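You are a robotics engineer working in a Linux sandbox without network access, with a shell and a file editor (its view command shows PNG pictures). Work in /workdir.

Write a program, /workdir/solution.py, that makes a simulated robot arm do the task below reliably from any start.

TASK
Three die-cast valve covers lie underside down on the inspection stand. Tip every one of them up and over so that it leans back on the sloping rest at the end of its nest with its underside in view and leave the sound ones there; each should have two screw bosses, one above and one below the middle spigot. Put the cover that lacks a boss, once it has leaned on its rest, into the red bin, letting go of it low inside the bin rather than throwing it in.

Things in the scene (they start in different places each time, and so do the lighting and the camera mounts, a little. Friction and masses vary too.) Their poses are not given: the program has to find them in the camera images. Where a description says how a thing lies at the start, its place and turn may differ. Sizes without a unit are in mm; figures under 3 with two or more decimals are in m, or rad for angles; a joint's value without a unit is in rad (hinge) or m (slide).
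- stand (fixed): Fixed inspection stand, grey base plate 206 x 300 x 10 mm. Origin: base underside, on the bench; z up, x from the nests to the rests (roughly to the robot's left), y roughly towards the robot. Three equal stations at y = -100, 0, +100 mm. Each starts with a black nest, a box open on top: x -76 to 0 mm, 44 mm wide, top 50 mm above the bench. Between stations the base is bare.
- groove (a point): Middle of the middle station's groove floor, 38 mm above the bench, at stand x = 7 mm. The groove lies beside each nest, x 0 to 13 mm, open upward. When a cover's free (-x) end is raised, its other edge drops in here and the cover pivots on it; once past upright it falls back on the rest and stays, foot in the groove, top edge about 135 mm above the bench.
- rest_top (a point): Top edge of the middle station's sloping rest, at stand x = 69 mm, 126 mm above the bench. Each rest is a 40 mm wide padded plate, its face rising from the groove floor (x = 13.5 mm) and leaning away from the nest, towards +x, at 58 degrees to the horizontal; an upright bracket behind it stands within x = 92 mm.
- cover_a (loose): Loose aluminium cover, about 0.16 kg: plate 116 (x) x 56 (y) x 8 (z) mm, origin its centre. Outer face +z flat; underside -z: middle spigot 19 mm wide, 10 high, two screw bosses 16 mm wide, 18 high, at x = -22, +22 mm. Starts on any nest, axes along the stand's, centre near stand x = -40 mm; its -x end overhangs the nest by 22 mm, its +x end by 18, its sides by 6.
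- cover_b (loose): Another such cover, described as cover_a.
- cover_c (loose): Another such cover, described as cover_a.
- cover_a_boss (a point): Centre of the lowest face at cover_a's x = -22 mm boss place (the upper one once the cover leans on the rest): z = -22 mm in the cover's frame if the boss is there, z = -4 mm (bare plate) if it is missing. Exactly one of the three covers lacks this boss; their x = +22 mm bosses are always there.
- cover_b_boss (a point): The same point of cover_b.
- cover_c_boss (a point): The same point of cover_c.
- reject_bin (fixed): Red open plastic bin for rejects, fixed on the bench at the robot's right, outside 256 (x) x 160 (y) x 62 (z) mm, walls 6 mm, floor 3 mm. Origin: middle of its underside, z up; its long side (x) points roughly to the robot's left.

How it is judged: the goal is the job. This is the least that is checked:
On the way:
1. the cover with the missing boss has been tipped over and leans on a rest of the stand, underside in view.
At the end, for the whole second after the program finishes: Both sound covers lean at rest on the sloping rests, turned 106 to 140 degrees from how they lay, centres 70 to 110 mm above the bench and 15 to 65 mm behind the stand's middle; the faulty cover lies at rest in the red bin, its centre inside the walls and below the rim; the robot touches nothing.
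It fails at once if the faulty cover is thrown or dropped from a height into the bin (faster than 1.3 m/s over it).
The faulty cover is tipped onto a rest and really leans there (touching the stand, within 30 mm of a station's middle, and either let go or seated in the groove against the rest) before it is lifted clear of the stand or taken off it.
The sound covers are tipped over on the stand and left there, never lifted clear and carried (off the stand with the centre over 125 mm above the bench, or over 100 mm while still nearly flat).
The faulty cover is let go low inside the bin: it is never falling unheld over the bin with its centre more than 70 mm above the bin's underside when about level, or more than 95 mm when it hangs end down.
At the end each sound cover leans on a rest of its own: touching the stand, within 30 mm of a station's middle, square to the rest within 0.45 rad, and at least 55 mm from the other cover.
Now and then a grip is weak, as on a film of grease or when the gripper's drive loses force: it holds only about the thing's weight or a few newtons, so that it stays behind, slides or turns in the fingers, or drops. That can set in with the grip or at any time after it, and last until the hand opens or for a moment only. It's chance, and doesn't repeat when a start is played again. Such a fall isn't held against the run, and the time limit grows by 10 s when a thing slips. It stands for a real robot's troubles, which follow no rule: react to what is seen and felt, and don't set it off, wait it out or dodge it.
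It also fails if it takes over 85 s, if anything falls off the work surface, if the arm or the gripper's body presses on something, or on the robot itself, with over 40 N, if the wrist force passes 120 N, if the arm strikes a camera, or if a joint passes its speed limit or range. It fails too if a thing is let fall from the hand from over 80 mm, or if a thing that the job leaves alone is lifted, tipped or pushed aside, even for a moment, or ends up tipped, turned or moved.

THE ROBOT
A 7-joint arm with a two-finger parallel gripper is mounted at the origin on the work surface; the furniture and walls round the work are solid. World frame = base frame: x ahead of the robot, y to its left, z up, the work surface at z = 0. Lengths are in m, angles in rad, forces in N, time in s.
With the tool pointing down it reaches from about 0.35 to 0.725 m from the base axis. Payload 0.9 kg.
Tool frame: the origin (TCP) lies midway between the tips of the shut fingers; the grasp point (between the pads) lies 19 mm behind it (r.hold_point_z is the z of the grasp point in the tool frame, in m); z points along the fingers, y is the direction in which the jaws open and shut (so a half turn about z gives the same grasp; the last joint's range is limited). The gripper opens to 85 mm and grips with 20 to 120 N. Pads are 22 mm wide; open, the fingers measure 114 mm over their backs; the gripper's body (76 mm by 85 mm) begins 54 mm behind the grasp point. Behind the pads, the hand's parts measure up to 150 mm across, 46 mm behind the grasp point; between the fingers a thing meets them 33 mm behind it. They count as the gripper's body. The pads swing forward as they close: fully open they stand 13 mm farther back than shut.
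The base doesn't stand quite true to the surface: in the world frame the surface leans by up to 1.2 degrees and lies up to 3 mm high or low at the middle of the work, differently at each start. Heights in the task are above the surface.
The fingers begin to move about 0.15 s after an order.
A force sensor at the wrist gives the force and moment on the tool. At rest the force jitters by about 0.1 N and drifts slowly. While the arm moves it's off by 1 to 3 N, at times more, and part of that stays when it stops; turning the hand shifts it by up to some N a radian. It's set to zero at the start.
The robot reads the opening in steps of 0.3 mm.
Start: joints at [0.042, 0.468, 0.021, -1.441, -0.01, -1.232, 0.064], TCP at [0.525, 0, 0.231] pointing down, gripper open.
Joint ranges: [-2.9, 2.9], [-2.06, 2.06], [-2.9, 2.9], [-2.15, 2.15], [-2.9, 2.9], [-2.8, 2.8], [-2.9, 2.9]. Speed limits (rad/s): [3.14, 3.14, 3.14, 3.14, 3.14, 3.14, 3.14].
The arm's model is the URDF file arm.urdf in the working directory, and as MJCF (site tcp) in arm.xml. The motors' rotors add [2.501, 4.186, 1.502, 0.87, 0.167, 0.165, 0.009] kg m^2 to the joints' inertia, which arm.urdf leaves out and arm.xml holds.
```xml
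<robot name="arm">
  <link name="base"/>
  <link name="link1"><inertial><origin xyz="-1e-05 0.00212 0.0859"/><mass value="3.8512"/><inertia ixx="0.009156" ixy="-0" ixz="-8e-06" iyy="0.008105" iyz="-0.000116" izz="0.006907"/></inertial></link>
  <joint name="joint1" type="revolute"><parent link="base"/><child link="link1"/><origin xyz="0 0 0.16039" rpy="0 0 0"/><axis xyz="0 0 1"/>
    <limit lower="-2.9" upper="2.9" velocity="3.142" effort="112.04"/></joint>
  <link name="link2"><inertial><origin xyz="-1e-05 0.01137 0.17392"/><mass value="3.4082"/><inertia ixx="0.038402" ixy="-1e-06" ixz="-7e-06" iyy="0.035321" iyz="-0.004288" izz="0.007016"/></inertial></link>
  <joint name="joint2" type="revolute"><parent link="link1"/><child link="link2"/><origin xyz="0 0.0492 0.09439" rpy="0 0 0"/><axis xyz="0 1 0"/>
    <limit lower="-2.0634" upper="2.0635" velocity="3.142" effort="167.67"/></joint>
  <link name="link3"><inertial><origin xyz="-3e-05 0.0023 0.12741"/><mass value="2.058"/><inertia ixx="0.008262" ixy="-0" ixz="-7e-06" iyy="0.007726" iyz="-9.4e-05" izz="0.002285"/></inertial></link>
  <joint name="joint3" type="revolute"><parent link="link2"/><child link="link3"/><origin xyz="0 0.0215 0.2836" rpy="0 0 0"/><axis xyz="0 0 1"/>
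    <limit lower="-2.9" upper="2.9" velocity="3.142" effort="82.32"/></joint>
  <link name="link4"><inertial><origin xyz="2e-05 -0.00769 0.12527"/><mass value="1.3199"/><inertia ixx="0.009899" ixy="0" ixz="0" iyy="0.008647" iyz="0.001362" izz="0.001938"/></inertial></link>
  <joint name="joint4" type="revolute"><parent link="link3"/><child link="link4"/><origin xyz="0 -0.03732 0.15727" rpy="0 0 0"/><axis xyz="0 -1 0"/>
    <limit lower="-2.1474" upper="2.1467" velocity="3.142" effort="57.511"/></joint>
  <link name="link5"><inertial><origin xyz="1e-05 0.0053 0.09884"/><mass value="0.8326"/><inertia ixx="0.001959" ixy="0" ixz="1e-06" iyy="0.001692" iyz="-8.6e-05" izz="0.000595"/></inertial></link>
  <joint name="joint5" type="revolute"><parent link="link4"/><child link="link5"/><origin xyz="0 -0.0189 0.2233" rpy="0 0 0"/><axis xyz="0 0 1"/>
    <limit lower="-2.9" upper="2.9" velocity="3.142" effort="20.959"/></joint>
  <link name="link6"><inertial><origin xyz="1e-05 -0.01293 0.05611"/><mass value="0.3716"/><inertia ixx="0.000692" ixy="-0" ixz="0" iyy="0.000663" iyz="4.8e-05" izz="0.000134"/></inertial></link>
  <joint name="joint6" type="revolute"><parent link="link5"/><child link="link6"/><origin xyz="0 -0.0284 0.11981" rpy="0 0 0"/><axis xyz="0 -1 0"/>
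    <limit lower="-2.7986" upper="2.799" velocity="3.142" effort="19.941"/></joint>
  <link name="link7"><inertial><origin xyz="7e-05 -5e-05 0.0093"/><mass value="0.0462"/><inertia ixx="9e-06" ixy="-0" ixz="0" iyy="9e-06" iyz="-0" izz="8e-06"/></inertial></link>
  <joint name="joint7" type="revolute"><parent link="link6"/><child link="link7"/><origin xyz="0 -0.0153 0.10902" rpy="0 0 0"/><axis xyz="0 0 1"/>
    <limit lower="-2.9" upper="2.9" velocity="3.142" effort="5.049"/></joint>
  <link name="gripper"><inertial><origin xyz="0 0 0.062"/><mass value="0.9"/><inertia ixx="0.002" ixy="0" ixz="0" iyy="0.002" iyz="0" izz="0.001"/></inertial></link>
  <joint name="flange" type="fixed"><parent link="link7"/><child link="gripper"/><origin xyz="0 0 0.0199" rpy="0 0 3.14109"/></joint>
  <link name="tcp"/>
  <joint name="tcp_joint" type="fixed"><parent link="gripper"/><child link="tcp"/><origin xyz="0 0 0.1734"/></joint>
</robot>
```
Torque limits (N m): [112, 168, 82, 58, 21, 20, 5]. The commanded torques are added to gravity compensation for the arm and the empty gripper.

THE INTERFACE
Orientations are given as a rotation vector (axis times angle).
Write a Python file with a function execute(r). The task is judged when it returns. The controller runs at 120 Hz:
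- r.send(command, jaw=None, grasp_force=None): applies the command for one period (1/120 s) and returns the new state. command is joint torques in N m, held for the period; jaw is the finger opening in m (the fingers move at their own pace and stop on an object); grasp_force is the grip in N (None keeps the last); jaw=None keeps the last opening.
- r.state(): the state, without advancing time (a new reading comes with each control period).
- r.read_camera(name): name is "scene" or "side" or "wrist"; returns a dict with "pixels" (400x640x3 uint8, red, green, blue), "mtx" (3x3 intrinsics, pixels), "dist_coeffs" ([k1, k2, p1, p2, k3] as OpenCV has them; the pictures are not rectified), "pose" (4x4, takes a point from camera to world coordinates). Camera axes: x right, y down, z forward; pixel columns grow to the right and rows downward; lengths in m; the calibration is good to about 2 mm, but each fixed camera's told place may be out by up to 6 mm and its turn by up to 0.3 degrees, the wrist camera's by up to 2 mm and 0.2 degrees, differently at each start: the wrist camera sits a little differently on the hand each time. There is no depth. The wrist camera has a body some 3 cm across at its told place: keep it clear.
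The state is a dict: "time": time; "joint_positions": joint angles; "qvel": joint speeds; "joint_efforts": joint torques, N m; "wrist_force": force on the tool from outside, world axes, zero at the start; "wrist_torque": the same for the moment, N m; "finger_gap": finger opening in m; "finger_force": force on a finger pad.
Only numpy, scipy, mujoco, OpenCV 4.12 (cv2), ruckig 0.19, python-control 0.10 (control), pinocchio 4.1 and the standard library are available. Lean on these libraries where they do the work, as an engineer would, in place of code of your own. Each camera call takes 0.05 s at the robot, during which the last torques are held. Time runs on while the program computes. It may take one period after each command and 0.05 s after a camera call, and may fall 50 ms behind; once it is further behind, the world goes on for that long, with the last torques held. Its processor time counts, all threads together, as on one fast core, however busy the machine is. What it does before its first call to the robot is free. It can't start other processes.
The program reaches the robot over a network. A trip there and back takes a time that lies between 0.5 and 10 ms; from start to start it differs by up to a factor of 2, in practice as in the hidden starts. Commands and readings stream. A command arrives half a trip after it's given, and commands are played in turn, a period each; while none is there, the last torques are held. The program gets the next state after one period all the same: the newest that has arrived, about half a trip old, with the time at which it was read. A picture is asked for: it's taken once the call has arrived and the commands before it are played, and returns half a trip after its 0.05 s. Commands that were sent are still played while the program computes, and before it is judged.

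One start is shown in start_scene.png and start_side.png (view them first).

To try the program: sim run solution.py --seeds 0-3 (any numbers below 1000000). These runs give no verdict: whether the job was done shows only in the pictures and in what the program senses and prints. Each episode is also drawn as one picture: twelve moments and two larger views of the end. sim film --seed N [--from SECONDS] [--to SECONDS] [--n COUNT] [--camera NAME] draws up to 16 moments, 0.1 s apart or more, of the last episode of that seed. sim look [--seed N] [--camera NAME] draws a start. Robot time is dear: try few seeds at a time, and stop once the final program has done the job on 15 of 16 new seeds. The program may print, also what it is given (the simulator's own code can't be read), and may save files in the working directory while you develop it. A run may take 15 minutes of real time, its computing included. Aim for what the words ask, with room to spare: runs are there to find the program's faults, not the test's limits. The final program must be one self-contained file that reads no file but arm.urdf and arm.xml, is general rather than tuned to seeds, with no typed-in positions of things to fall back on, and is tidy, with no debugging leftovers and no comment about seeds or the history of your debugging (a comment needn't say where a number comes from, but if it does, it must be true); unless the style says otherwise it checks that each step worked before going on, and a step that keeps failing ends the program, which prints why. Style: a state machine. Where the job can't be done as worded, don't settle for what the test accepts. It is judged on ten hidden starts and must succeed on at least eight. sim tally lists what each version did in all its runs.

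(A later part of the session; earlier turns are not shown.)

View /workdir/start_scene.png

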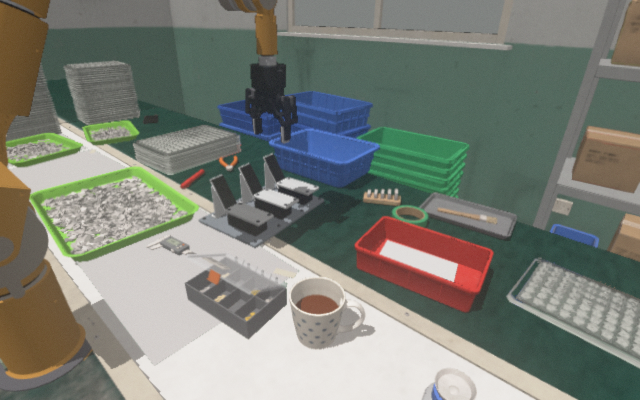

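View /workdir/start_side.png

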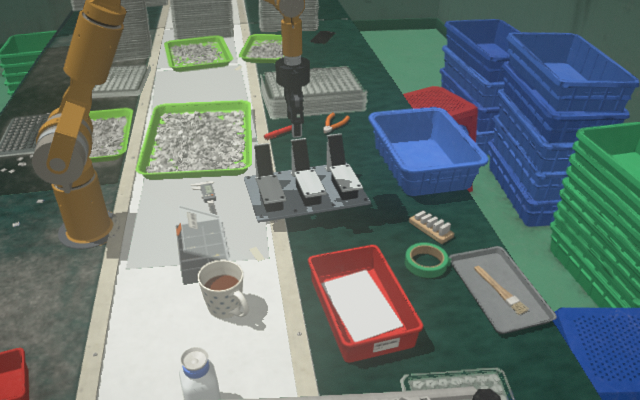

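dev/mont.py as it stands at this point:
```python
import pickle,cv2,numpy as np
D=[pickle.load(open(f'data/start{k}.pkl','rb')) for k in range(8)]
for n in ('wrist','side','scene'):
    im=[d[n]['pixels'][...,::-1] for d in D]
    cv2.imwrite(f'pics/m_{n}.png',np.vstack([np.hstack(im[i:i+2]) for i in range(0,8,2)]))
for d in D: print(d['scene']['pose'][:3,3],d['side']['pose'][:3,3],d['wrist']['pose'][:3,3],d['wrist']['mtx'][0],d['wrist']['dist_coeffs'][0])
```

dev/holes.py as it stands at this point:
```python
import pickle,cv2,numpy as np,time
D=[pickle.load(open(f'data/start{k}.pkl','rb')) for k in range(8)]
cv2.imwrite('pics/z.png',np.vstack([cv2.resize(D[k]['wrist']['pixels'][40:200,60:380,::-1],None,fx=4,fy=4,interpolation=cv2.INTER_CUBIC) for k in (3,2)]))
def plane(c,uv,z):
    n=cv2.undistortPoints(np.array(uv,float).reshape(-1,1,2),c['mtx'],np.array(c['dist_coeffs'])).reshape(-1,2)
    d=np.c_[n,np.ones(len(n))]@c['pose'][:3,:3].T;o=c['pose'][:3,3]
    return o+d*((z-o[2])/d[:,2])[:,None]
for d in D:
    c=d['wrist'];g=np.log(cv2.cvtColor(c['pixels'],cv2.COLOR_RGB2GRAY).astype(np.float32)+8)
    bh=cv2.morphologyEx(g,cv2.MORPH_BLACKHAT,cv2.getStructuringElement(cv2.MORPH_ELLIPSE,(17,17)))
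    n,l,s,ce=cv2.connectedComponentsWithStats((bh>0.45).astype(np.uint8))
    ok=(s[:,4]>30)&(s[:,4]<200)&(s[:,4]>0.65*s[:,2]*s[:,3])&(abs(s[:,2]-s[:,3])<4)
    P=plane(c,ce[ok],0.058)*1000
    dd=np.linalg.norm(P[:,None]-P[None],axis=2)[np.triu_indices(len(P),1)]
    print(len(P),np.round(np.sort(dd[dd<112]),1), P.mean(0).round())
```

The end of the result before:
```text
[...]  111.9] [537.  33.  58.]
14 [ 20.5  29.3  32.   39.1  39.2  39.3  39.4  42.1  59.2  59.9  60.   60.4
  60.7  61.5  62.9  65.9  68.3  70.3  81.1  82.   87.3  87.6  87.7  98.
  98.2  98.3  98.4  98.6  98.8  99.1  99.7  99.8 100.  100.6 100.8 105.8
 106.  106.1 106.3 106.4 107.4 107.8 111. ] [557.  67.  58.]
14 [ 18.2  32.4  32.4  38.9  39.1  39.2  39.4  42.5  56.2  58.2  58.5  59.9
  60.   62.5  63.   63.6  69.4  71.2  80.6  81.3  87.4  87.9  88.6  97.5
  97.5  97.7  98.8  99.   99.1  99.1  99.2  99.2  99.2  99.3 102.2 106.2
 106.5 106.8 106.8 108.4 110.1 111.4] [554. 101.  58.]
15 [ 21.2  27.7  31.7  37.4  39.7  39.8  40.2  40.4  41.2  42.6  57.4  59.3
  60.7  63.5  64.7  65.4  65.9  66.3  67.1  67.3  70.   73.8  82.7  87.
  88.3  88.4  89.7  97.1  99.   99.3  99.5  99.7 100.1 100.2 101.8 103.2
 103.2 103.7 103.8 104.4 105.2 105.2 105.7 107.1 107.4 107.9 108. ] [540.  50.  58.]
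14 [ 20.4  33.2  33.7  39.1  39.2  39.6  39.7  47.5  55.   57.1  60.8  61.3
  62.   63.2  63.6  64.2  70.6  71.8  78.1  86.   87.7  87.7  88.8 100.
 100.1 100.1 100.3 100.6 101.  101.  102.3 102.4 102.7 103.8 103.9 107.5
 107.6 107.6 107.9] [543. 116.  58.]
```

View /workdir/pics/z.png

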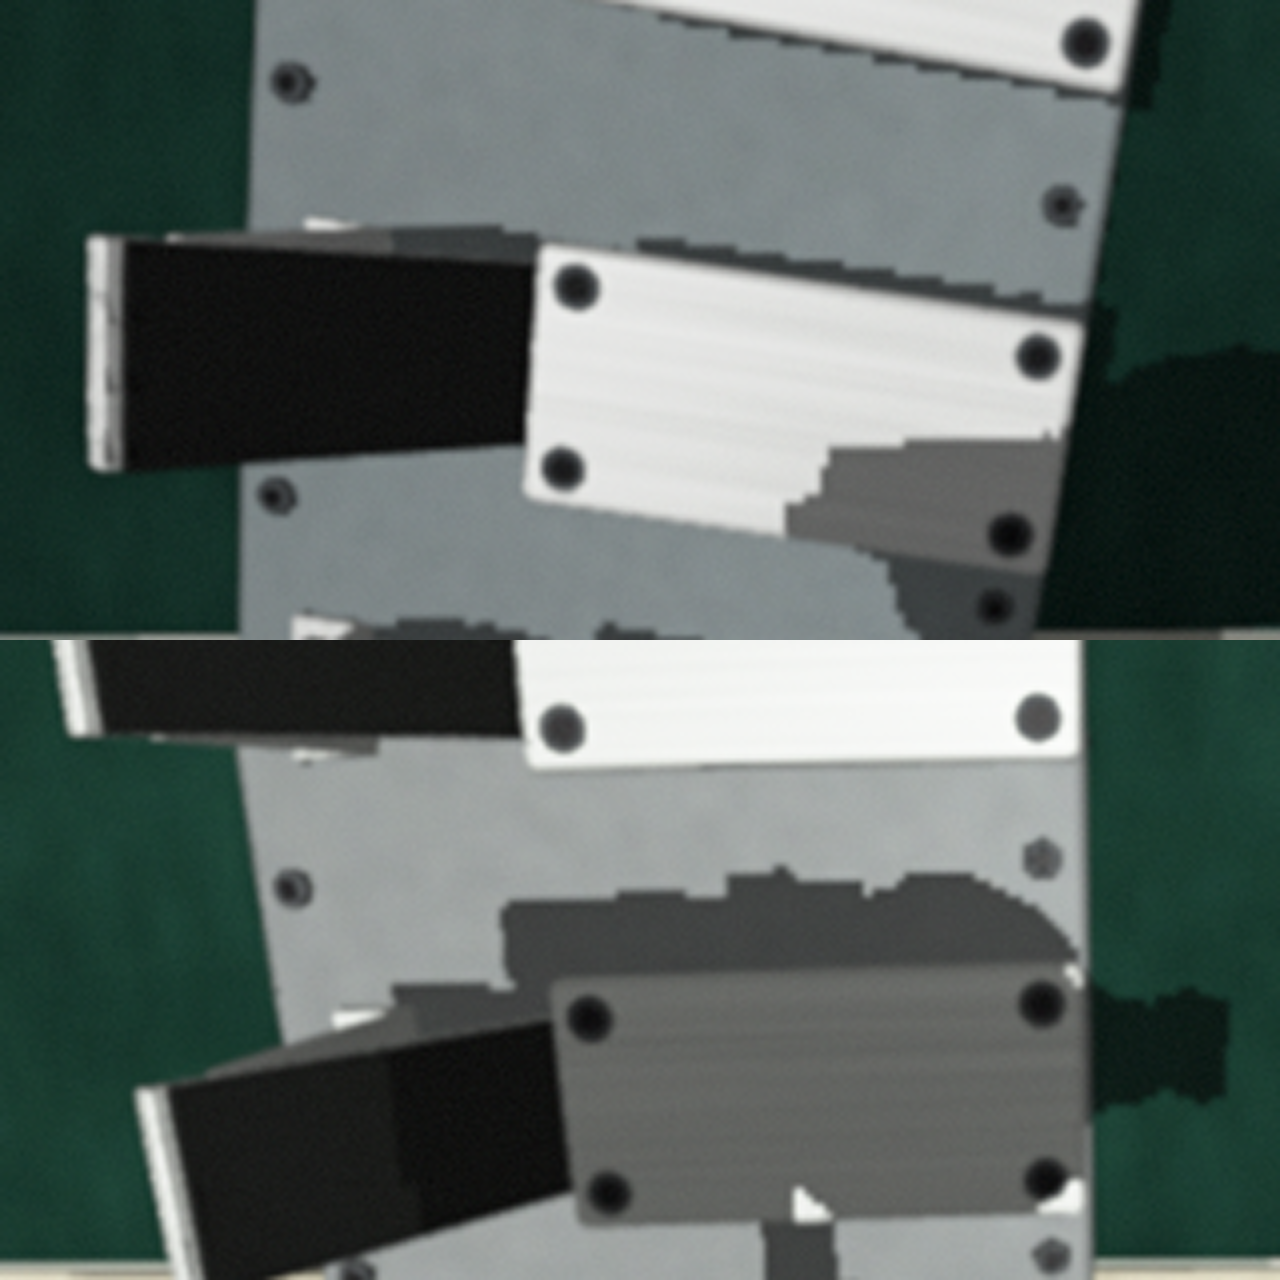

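```bash
cd /workdir; cat > dev/core.py <<'E'
import cv2
import mujoco
import numpy as np
from scipy.interpolate import CubicSpline
from scipy.optimize import least_squares
from scipy.spatial.transform import Rotation as Rot

DT = 1 / 120
def pose(R=np.eye(3), p=(0, 0, 0)):
    T = np.eye(4); T[:3, :3] = R; T[:3, 3] = p
    return T
def rot(axis, deg): return Rot.from_euler(axis, deg, degrees=True).as_matrix()
def apply(T, p): return np.asarray(p) @ T[:3, :3].T + T[:3, 3]

class Arm:
    def __init__(self, r):
        self.m = mujoco.MjModel.from_xml_path("/workdir/arm.xml")
        self.m.opt.gravity[:] = 0
        self.d = mujoco.MjData(self.m)
        self.r = r
        self.s = r.state()
        self.q = np.array(self.s["joint_positions"]); self.v = np.zeros(7)
        self.home = self.q.copy()
        self.i = np.zeros(7); self.jaw=None; self.grip=None
        self.log=[]
    def fk(self, q):
        self.d.qpos[:] = q
        mujoco.mj_kinematics(self.m, self.d)
        return pose(self.d.site_xmat[0].reshape(3, 3), self.d.site_xpos[0])
    def ik(self, T, q, n=2, pull=0.02):
        J = np.zeros((6, 7))
        for k in range(n):
            C = self.fk(q)
            mujoco.mj_comPos(self.m, self.d)
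            mujoco.mj_jacSite(self.m, self.d, J[:3], J[3:], 0)
            e = np.r_[T[:3, 3] - C[:3, 3], cv2.Rodrigues(T[:3, :3] @ C[:3, :3].T)[0].ravel()]
            J[:,2]=0
            q = q + J.T @ np.linalg.solve(J @ J.T + 1e-5 * np.eye(6), e)
        return q
    def step(self, q, v, a):
        s = self.s
        e = self.q - s["joint_positions"]; ev = self.v - s["qvel"]
        self.d.qpos[:] = q; self.d.qvel[:] = v
        self.d.qacc[:] = a + 400 * e + 32 * ev
        mujoco.mj_inverse(self.m, self.d)
        tau = self.d.qfrc_inverse + np.array([0,0,0,0,20,20,8])*e
        self.i += np.array([8000,10000,4000,3000,500,500,60])*e*DT
        tau = tau + self.i
        self.s = self.r.send(tau, jaw=self.jaw, grasp_force=self.grip)
        self.log.append(np.r_[s['time'],self.q,self.v,s['joint_positions'],s['qvel'],tau,s['wrist_force'],s['finger_gap'],a,s['joint_efforts']])
        self.q, self.v = q, v
    def hold(self, t):
        for _ in range(max(1,int(t/DT))): self.step(self.q, np.zeros(7), np.zeros(7))
    def through(self, Ts, dur):
        Ts=[self.fk(self.q)]+list(Ts)
        P=np.array([T[:3,3] for T in Ts]); R0=Ts[0][:3,:3]
        W=np.array([Rot.from_matrix(T[:3,:3]@R0.T).as_rotvec() for T in Ts])
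        L=np.r_[0,np.cumsum(np.linalg.norm(np.diff(np.c_[P,W*.15],axis=0),axis=1)+1e-6)]
        sp=CubicSpline(L/L[-1],np.c_[P,W],bc_type='natural')
        u=np.linspace(0,1,30); qs=[self.q]
        for x in sp(u[1:]): qs.append(self.ik(pose(Rot.from_rotvec(x[3:]).as_matrix()@R0,x[:3]),qs[-1],3))
        js=CubicSpline(u,qs); t=np.linspace(0,1,int(dur/DT))
        Q=js(10*t**3-15*t**4+6*t**5); V=np.gradient(Q,DT,axis=0); A=np.gradient(V,DT,axis=0)
        for q,v,a in zip(Q,V,A): self.step(q,v,a)
    def look(self,name='wrist'):
        self.hold(.25)
        c=self.r.read_camera(name); c['q']=np.array(self.s['joint_positions']); self.hold(DT); return c

def plane(c,uv,z):
    n=cv2.undistortPoints(np.array(uv,float).reshape(-1,1,2),c['mtx'],np.array(c['dist_coeffs'])).reshape(-1,2)
    d=np.c_[n,np.ones(len(n))]@c['pose'][:3,:3].T;o=c['pose'][:3,3]
    return o+d*((z-o[2])/d[:,2])[:,None]
def blobs(im):
    p=cv2.SimpleBlobDetector_Params()
    p.minThreshold,p.maxThreshold,p.thresholdStep=40,240,10
    p.minArea,p.maxArea=14,900
    p.minDistBetweenBlobs=3;p.minConvexity=.85;p.minInertiaRatio=.15
    g=cv2.cvtColor(im,cv2.COLOR_RGB2GRAY)
    lut=(255*np.log(1+np.arange(256)/12)/np.log(1+255/12)).astype(np.uint8)
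    k=cv2.SimpleBlobDetector_create(p).detect(lut[g])
    return np.array([(*x.pt,x.size) for x in k]).reshape(-1,3)
def rects(c):
    b=blobs(c['pixels']);P=plane(c,b[:,:2],.058);out=[]
    D=np.linalg.norm(P[:,None]-P[None],axis=2)
    for i,j in zip(*np.nonzero(abs(D-.099)<.004)):
        u=(P[j]-P[i])/D[i,j]
        if u[1]<0: continue
        w=np.cross([0,0,1],u)*.0395
        e=[np.linalg.norm(P-(P[k]+w),axis=1) for k in (i,j)]
        if max(x.min() for x in e)<.003: out.append(((P[i]+P[j]+P[e[0].argmin()]+P[e[1].argmin()])/4,np.arctan2(u[1],u[0])))
    return out
E
cat > dev/exp1.py <<'E'
exec(open('/workdir/dev/core.py').read())
import pickle
def execute(r):
    A=Arm(r); V=[]
    T0=A.fk(A.q); print(T0, A.look()['pose'])
    V.append(A.look())
    T=T0.copy();T[:3,3]+=(.04,.03,.06); A.through([T],.8); V.append(A.look())
    R=rects(V[-1]); print(R)
    yaw=np.mean([x[1] for x in R]); c=np.mean([x[0] for x in R],0)
    S=pose(rot('z',np.degrees(yaw)),c); S=S@pose(p=(.04,0,-.058))
    cam=np.linalg.inv(T0)@V[0]['pose']; print(cam)
    sg=np.sign(cam[0,3])
    def tool(tilt,p): return S@pose(rot('y',-tilt)@np.diag([sg,-sg,-1.]),p)
    A.jaw=.03
    A.through([tool(0,(-.08,0,.24))],1.3); V.append(A.look())
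    A.through([tool(40,(-.13,0,.14))],1.3); V.append(A.look())
    try:
      for k,(y,tilt) in enumerate(((0,42),(.1,42),(-.1,42))):
        A.through([tool(tilt,(-.125,y,.075)),tool(tilt,(-.115,y,.036))],1.2)
        A.through([tool(tilt,(-.095,y,.033))],.5); V.append(A.look()); V.append(A.look('side'))
        way=[]
        for th in np.arange(10,101,10):
            a=np.radians(th); rad=np.interp(th,[0,45,100],[.086,.088,.086])
            tip=np.array([-rad*np.cos(a),y,.05+rad*np.sin(a)])-np.interp(th,[0,45],[.01,0])*np.array([np.sin(a),0,np.cos(a)])
            way.append(tool(tilt,tip-.011*np.array([np.cos(np.radians(tilt)),0,np.sin(np.radians(tilt))])))
        A.through(way,2.2)
        A.through([tool(45,(-.07,y,.13))],.8); V.append(A.look())
      A.jaw=.085
      A.through([tool(45,(-.11,0,.17))],1.); V.append(A.look())
      A.through([tool(25,(-.06,0,.2))],1.); V.append(A.look())
      A.through([tool(58,(-.06,0,.125))],1.); V.append(A.look());V.append(A.look('side'));V.append(A.look('scene'))
    finally:
      pickle.dump((V,np.array(A.log),S),open('/workdir/data/exp1.pkl','wb'))
E
cat > dev/t.py <<'E'
exec(open('/workdir/dev/core.py').read())
import pickle,time
for k in range(8):
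    c=pickle.load(open(f'data/start{k}.pkl','rb'))['wrist'];t=time.time();R=rects(c);print(time.time()-t,[(x[0].round(3),round(np.degrees(x[1]))) for x in R])
class F:
    def state(s): return pickle.load(open(f'data/start0.pkl','rb'))['state']
A=Arm(F());T0=A.fk(A.q);print(T0.round(3));cam=np.linalg.inv(T0)@c['pose'];print(cam.round(4))
sg=np.sign(cam[0,3])
for x in (.42,.55,.68):
  for yaw in (75,105):
    S=pose(rot('z',yaw),(x,.08,0));q=A.q
    for tilt,p in ((0,(-.08,0,.24)),(20,(-.1,0,.1)),(42,(-.1,0,.03)),(42,(0,0,.14)),(58,(.04,0,.09))):
        T=S@pose(rot('y',-tilt)@np.diag([sg,-sg,-1.]),p);q=A.ik(T,q,30);print(x,yaw,tilt,q.round(2),np.abs(A.fk(q)-T).max().round(4))
E
python3 dev/t.py
```

```text
0.0447993278503418 [(array([0.442, 0.042, 0.058]), 83), (array([0.542, 0.027, 0.058]), 81)]
0.038057804107666016 [(array([0.567, 0.116, 0.058]), 99)]
0.033716678619384766 [(array([0.544, 0.021, 0.058]), 92), (array([0.444, 0.016, 0.058]), 93), (array([0.643, 0.023, 0.058]), 91)]
0.0298309326171875 [(array([0.454, 0.043, 0.058]), 80), (array([0.555, 0.026, 0.058]), 81)]
0.02756643295288086 [(array([0.473, 0.072, 0.058]), 81), (array([0.572, 0.058, 0.058]), 82)]
0.028979063034057617 [(array([0.568, 0.093, 0.058]), 85), (array([0.47 , 0.1  , 0.058]), 86)]
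0.03210735321044922 [(array([0.456, 0.041, 0.058]), 88), (array([0.561, 0.035, 0.058]), 87)]
0.03890419006347656 [(array([0.456, 0.117, 0.058]), 85), (array([0.559, 0.109, 0.058]), 84)]
[[ 1.     0.    -0.002  0.525]
 [ 0.    -1.     0.     0.   ]
 [-0.002 -0.    -1.     0.231]
 [ 0.     0.     0.     1.   ]]
[[ 8.000e-04 -9.577e-01 -2.878e-01  7.270e-02]
 [ 1.000e+00  7.000e-04  8.000e-04  2.420e-02]
 [-5.000e-04 -2.878e-01  9.577e-01 -1.434e-01]
 [ 0.000e+00  0.000e+00  0.000e+00  1.000e+00]]
0.42 75 0 [ 0.06  0.2   0.02 -1.81 -0.   -1.14 -1.22] 0.0
0.42 75 20 [-0.26  0.41  0.02 -2.02  0.5  -0.77 -1.93] 0.0
0.42 75 42 [-0.54  0.73  0.02 -1.99  0.94 -0.91 -2.62] 0.0
0.42 75 42 [-0.29  0.45  0.02 -2.    0.94 -0.96 -2.25] 0.0
0.42 75 58 [-0.36  0.73  0.02 -2.02  1.26 -1.08 -2.69] 0.0
0.42 105 0 [ 0.06  0.28  0.02 -1.69 -0.01 -1.16 -1.75] 0.0
0.42 105 20 [-0.2   0.57  0.02 -1.73  0.36 -1.03 -2.23] 0.0
0.42 105 42 [-0.38  0.88  0.02 -1.57  0.6  -1.24 -2.55] 0.0
0.42 105 42 [-0.21  0.6   0.02 -1.71  0.67 -1.28 -2.37] 0.0
0.42 105 58 [-0.25  0.83  0.02 -1.71  0.86 -1.35 -2.6 ] 0.0
0.55 75 0 [ 0.05  0.47  0.02 -1.41 -0.01 -1.26 -1.24] 0.0
0.55 75 20 [-0.19  0.61  0.02 -1.64  0.43 -0.91 -1.76] 0.0
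0.55 75 42 [-0.41  0.85  0.02 -1.63  0.88 -1.   -2.33] 0.0
0.55 75 42 [-0.21  0.64  0.02 -1.61  0.87 -1.04 -2.03] 0.0
0.55 75 58 [-0.27  0.85  0.02 -1.63  1.2  -1.12 -2.39] 0.0
0.55 105 0 [ 0.04  0.56  0.02 -1.25 -0.01 -1.32 -1.77] 0.0
0.55 105 20 [-0.16  0.8   0.02 -1.26  0.32 -1.23 -2.11] 0.0
0.55 105 42 [-0.3   1.08  0.02 -1.07  0.59 -1.45 -2.33] 0.0
0.55 105 42 [-0.17  0.82  0.02 -1.25  0.65 -1.45 -2.19] 0.0
0.55 105 58 [-0.2   1.    0.02 -1.24  0.86 -1.52 -2.35] 0.0
0.68 75 0 [ 0.04  0.8   0.02 -0.83 -0.01 -1.51 -1.25] 0.0
0.68 75 20 [-0.15  0.85  0.02 -1.15  0.37 -1.12 -1.61] 0.0
0.68 75 42 [-0.32  1.03  0.02 -1.17  0.8  -1.14 -2.04] 0.0
0.68 75 42 [-0.17  0.87  0.02 -1.13  0.78 -1.18 -1.79] 0.0
0.68 75 58 [-0.21  1.03  0.02 -1.15  1.11 -1.2  -2.08] 0.0
0.68 105 0 [ 0.04  0.95  0.02 -0.54 -0.02 -1.66 -1.78] 0.0
0.68 105 20 [-0.13  1.14  0.02 -0.54  0.3  -1.59 -1.96] 0.0
0.68 105 42 [-0.25  1.55  0.02  0.04  0.66 -1.95 -1.93] 0.0024
0.68 105 42 [-6.510e+00 -1.770e+01  2.000e-02 -5.096e+01 -4.022e+01 -1.719e+01
 -8.065e+01] 0.0
0.68 105 58 [-6.520e+00 -1.756e+01  2.000e-02 -5.101e+01 -4.001e+01 -1.716e+01
 -8.076e+01] 0.0
```

```bash
cd /workdir; sed -i 's/<\.003: out/<.005: out/; s/abs(D-.099)<.004/abs(D-.099)<.005/' dev/core.py; sed -i 's/print(R)$/print(R); assert len(R)==3/' dev/exp1.py; sim run dev/exp1.py --seeds 2
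```

```text
seed 2: ran (27.73 s)
  peaks (forces smoothed over 0.04 s; joint_speed as a share of its limit): {'wrist_N': 1.85, 'joint_speed': 0.67}
  printed:
    [[ 9.99998960e-01  1.54846571e-04 -1.43355497e-03  5.24667919e-01]
     [ 1.54940939e-04 -9.99999986e-01  6.57170292e-05  1.13563026e-04]
     [-1.43354478e-03 -6.59390772e-05 -9.99998970e-01  2.30676393e-01]
     [ 0.00000000e+00  0.00000000e+00  0.00000000e+00  1.00000000e+00]] [[ 9.25244805e-04 -9.57259656e-01 -2.89228447e-01  5.97572550e-01]
     [-9.99999472e-01 -7.56473432e-04 -6.95307883e-04 -2.41310395e-02]
     [ 4.46796550e-04  2.89228937e-01 -9.57259851e-01  3.73974097e-01]
     [ 0.00000000e+00  0.00000000e+00  0.00000000e+00  1.00000000e+00]]
    [(array([0.44224468, 0.04164411, 0.058     ]), np.float64(1.4418129894571043)), (array([0.54163549, 0.02666923, 0.058     ]), np.float64(1.4159563233300332)), (array([0.64102434, 0.0131092 , 0.058     ]), np.float64(1.416799239005537))]
    [[ 7.69807064e-04 -9.57673407e-01 -2.87855957e-01  7.26953957e-02]
     [ 9.99999572e-01  5.89281903e-04  7.13784521e-04  2.42464512e-02]
     [-5.13944148e-04 -2.87856383e-01  9.57673451e-01 -1.43403669e-01]
     [ 0.00000000e+00  0.00000000e+00  0.00000000e+00  1.00000000e+00]]
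seed 2 drawn, picture: /workdir/pics/film_9_2.png
1 run
```

View /workdir/pics/film_9_2.png

```bash
cd /workdir; cat > dev/v1.py <<'E'
exec(open('/workdir/dev/core.py').read())
import pickle
V,L,S=pickle.load(open('data/exp1.pkl','rb'))
ims=[]
for c in V:
    im=c['pixels'][...,::-1].copy()
    for x,y,s in blobs(c['pixels']): cv2.circle(im,(round(x),round(y)),round(s/2+3),(0,255,255),1)
    ims.append(im)
print(len(ims))
ims=[ims[i] for i in (2,3,4,6,9,12,13,14,15,16)]
cv2.imwrite('pics/z.png',np.vstack([np.hstack(ims[i:i+2]) for i in range(0,10,2)]))
import matplotlib;matplotlib.use('Agg');import matplotlib.pyplot as P
f,a=P.subplots(8,2,figsize=(18,16))
for j in range(7):
    a[j,0].plot(L[:,0],1e3*(L[:,1+j]-L[:,15+j]));a[j,0].grid()
    a[j,1].plot(L[:,22+j],L[:,29+j],'.',ms=2);a[j,1].grid()
a[7,0].plot(L[:,0],L[:,36:39]);a[7,1].plot(L[1:,0],np.diff(L[:,0]))
P.tight_layout();P.savefig('pics/p.png',dpi=80)
E
python3 dev/v1.py
```

View /workdir/pics/z.png

View /workdir/pics/p.png

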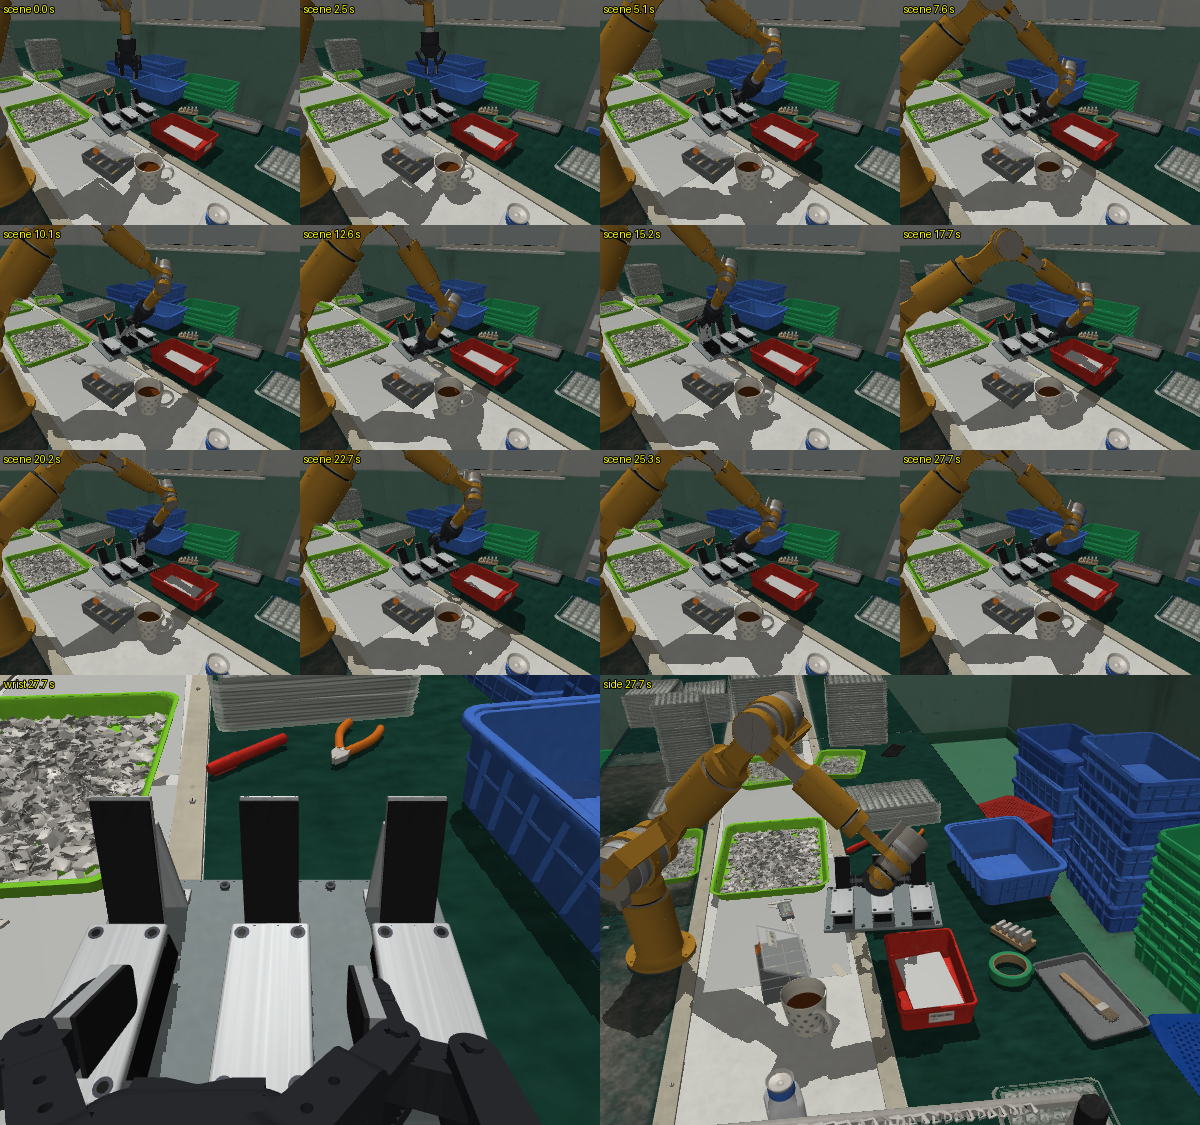

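```text
18
```

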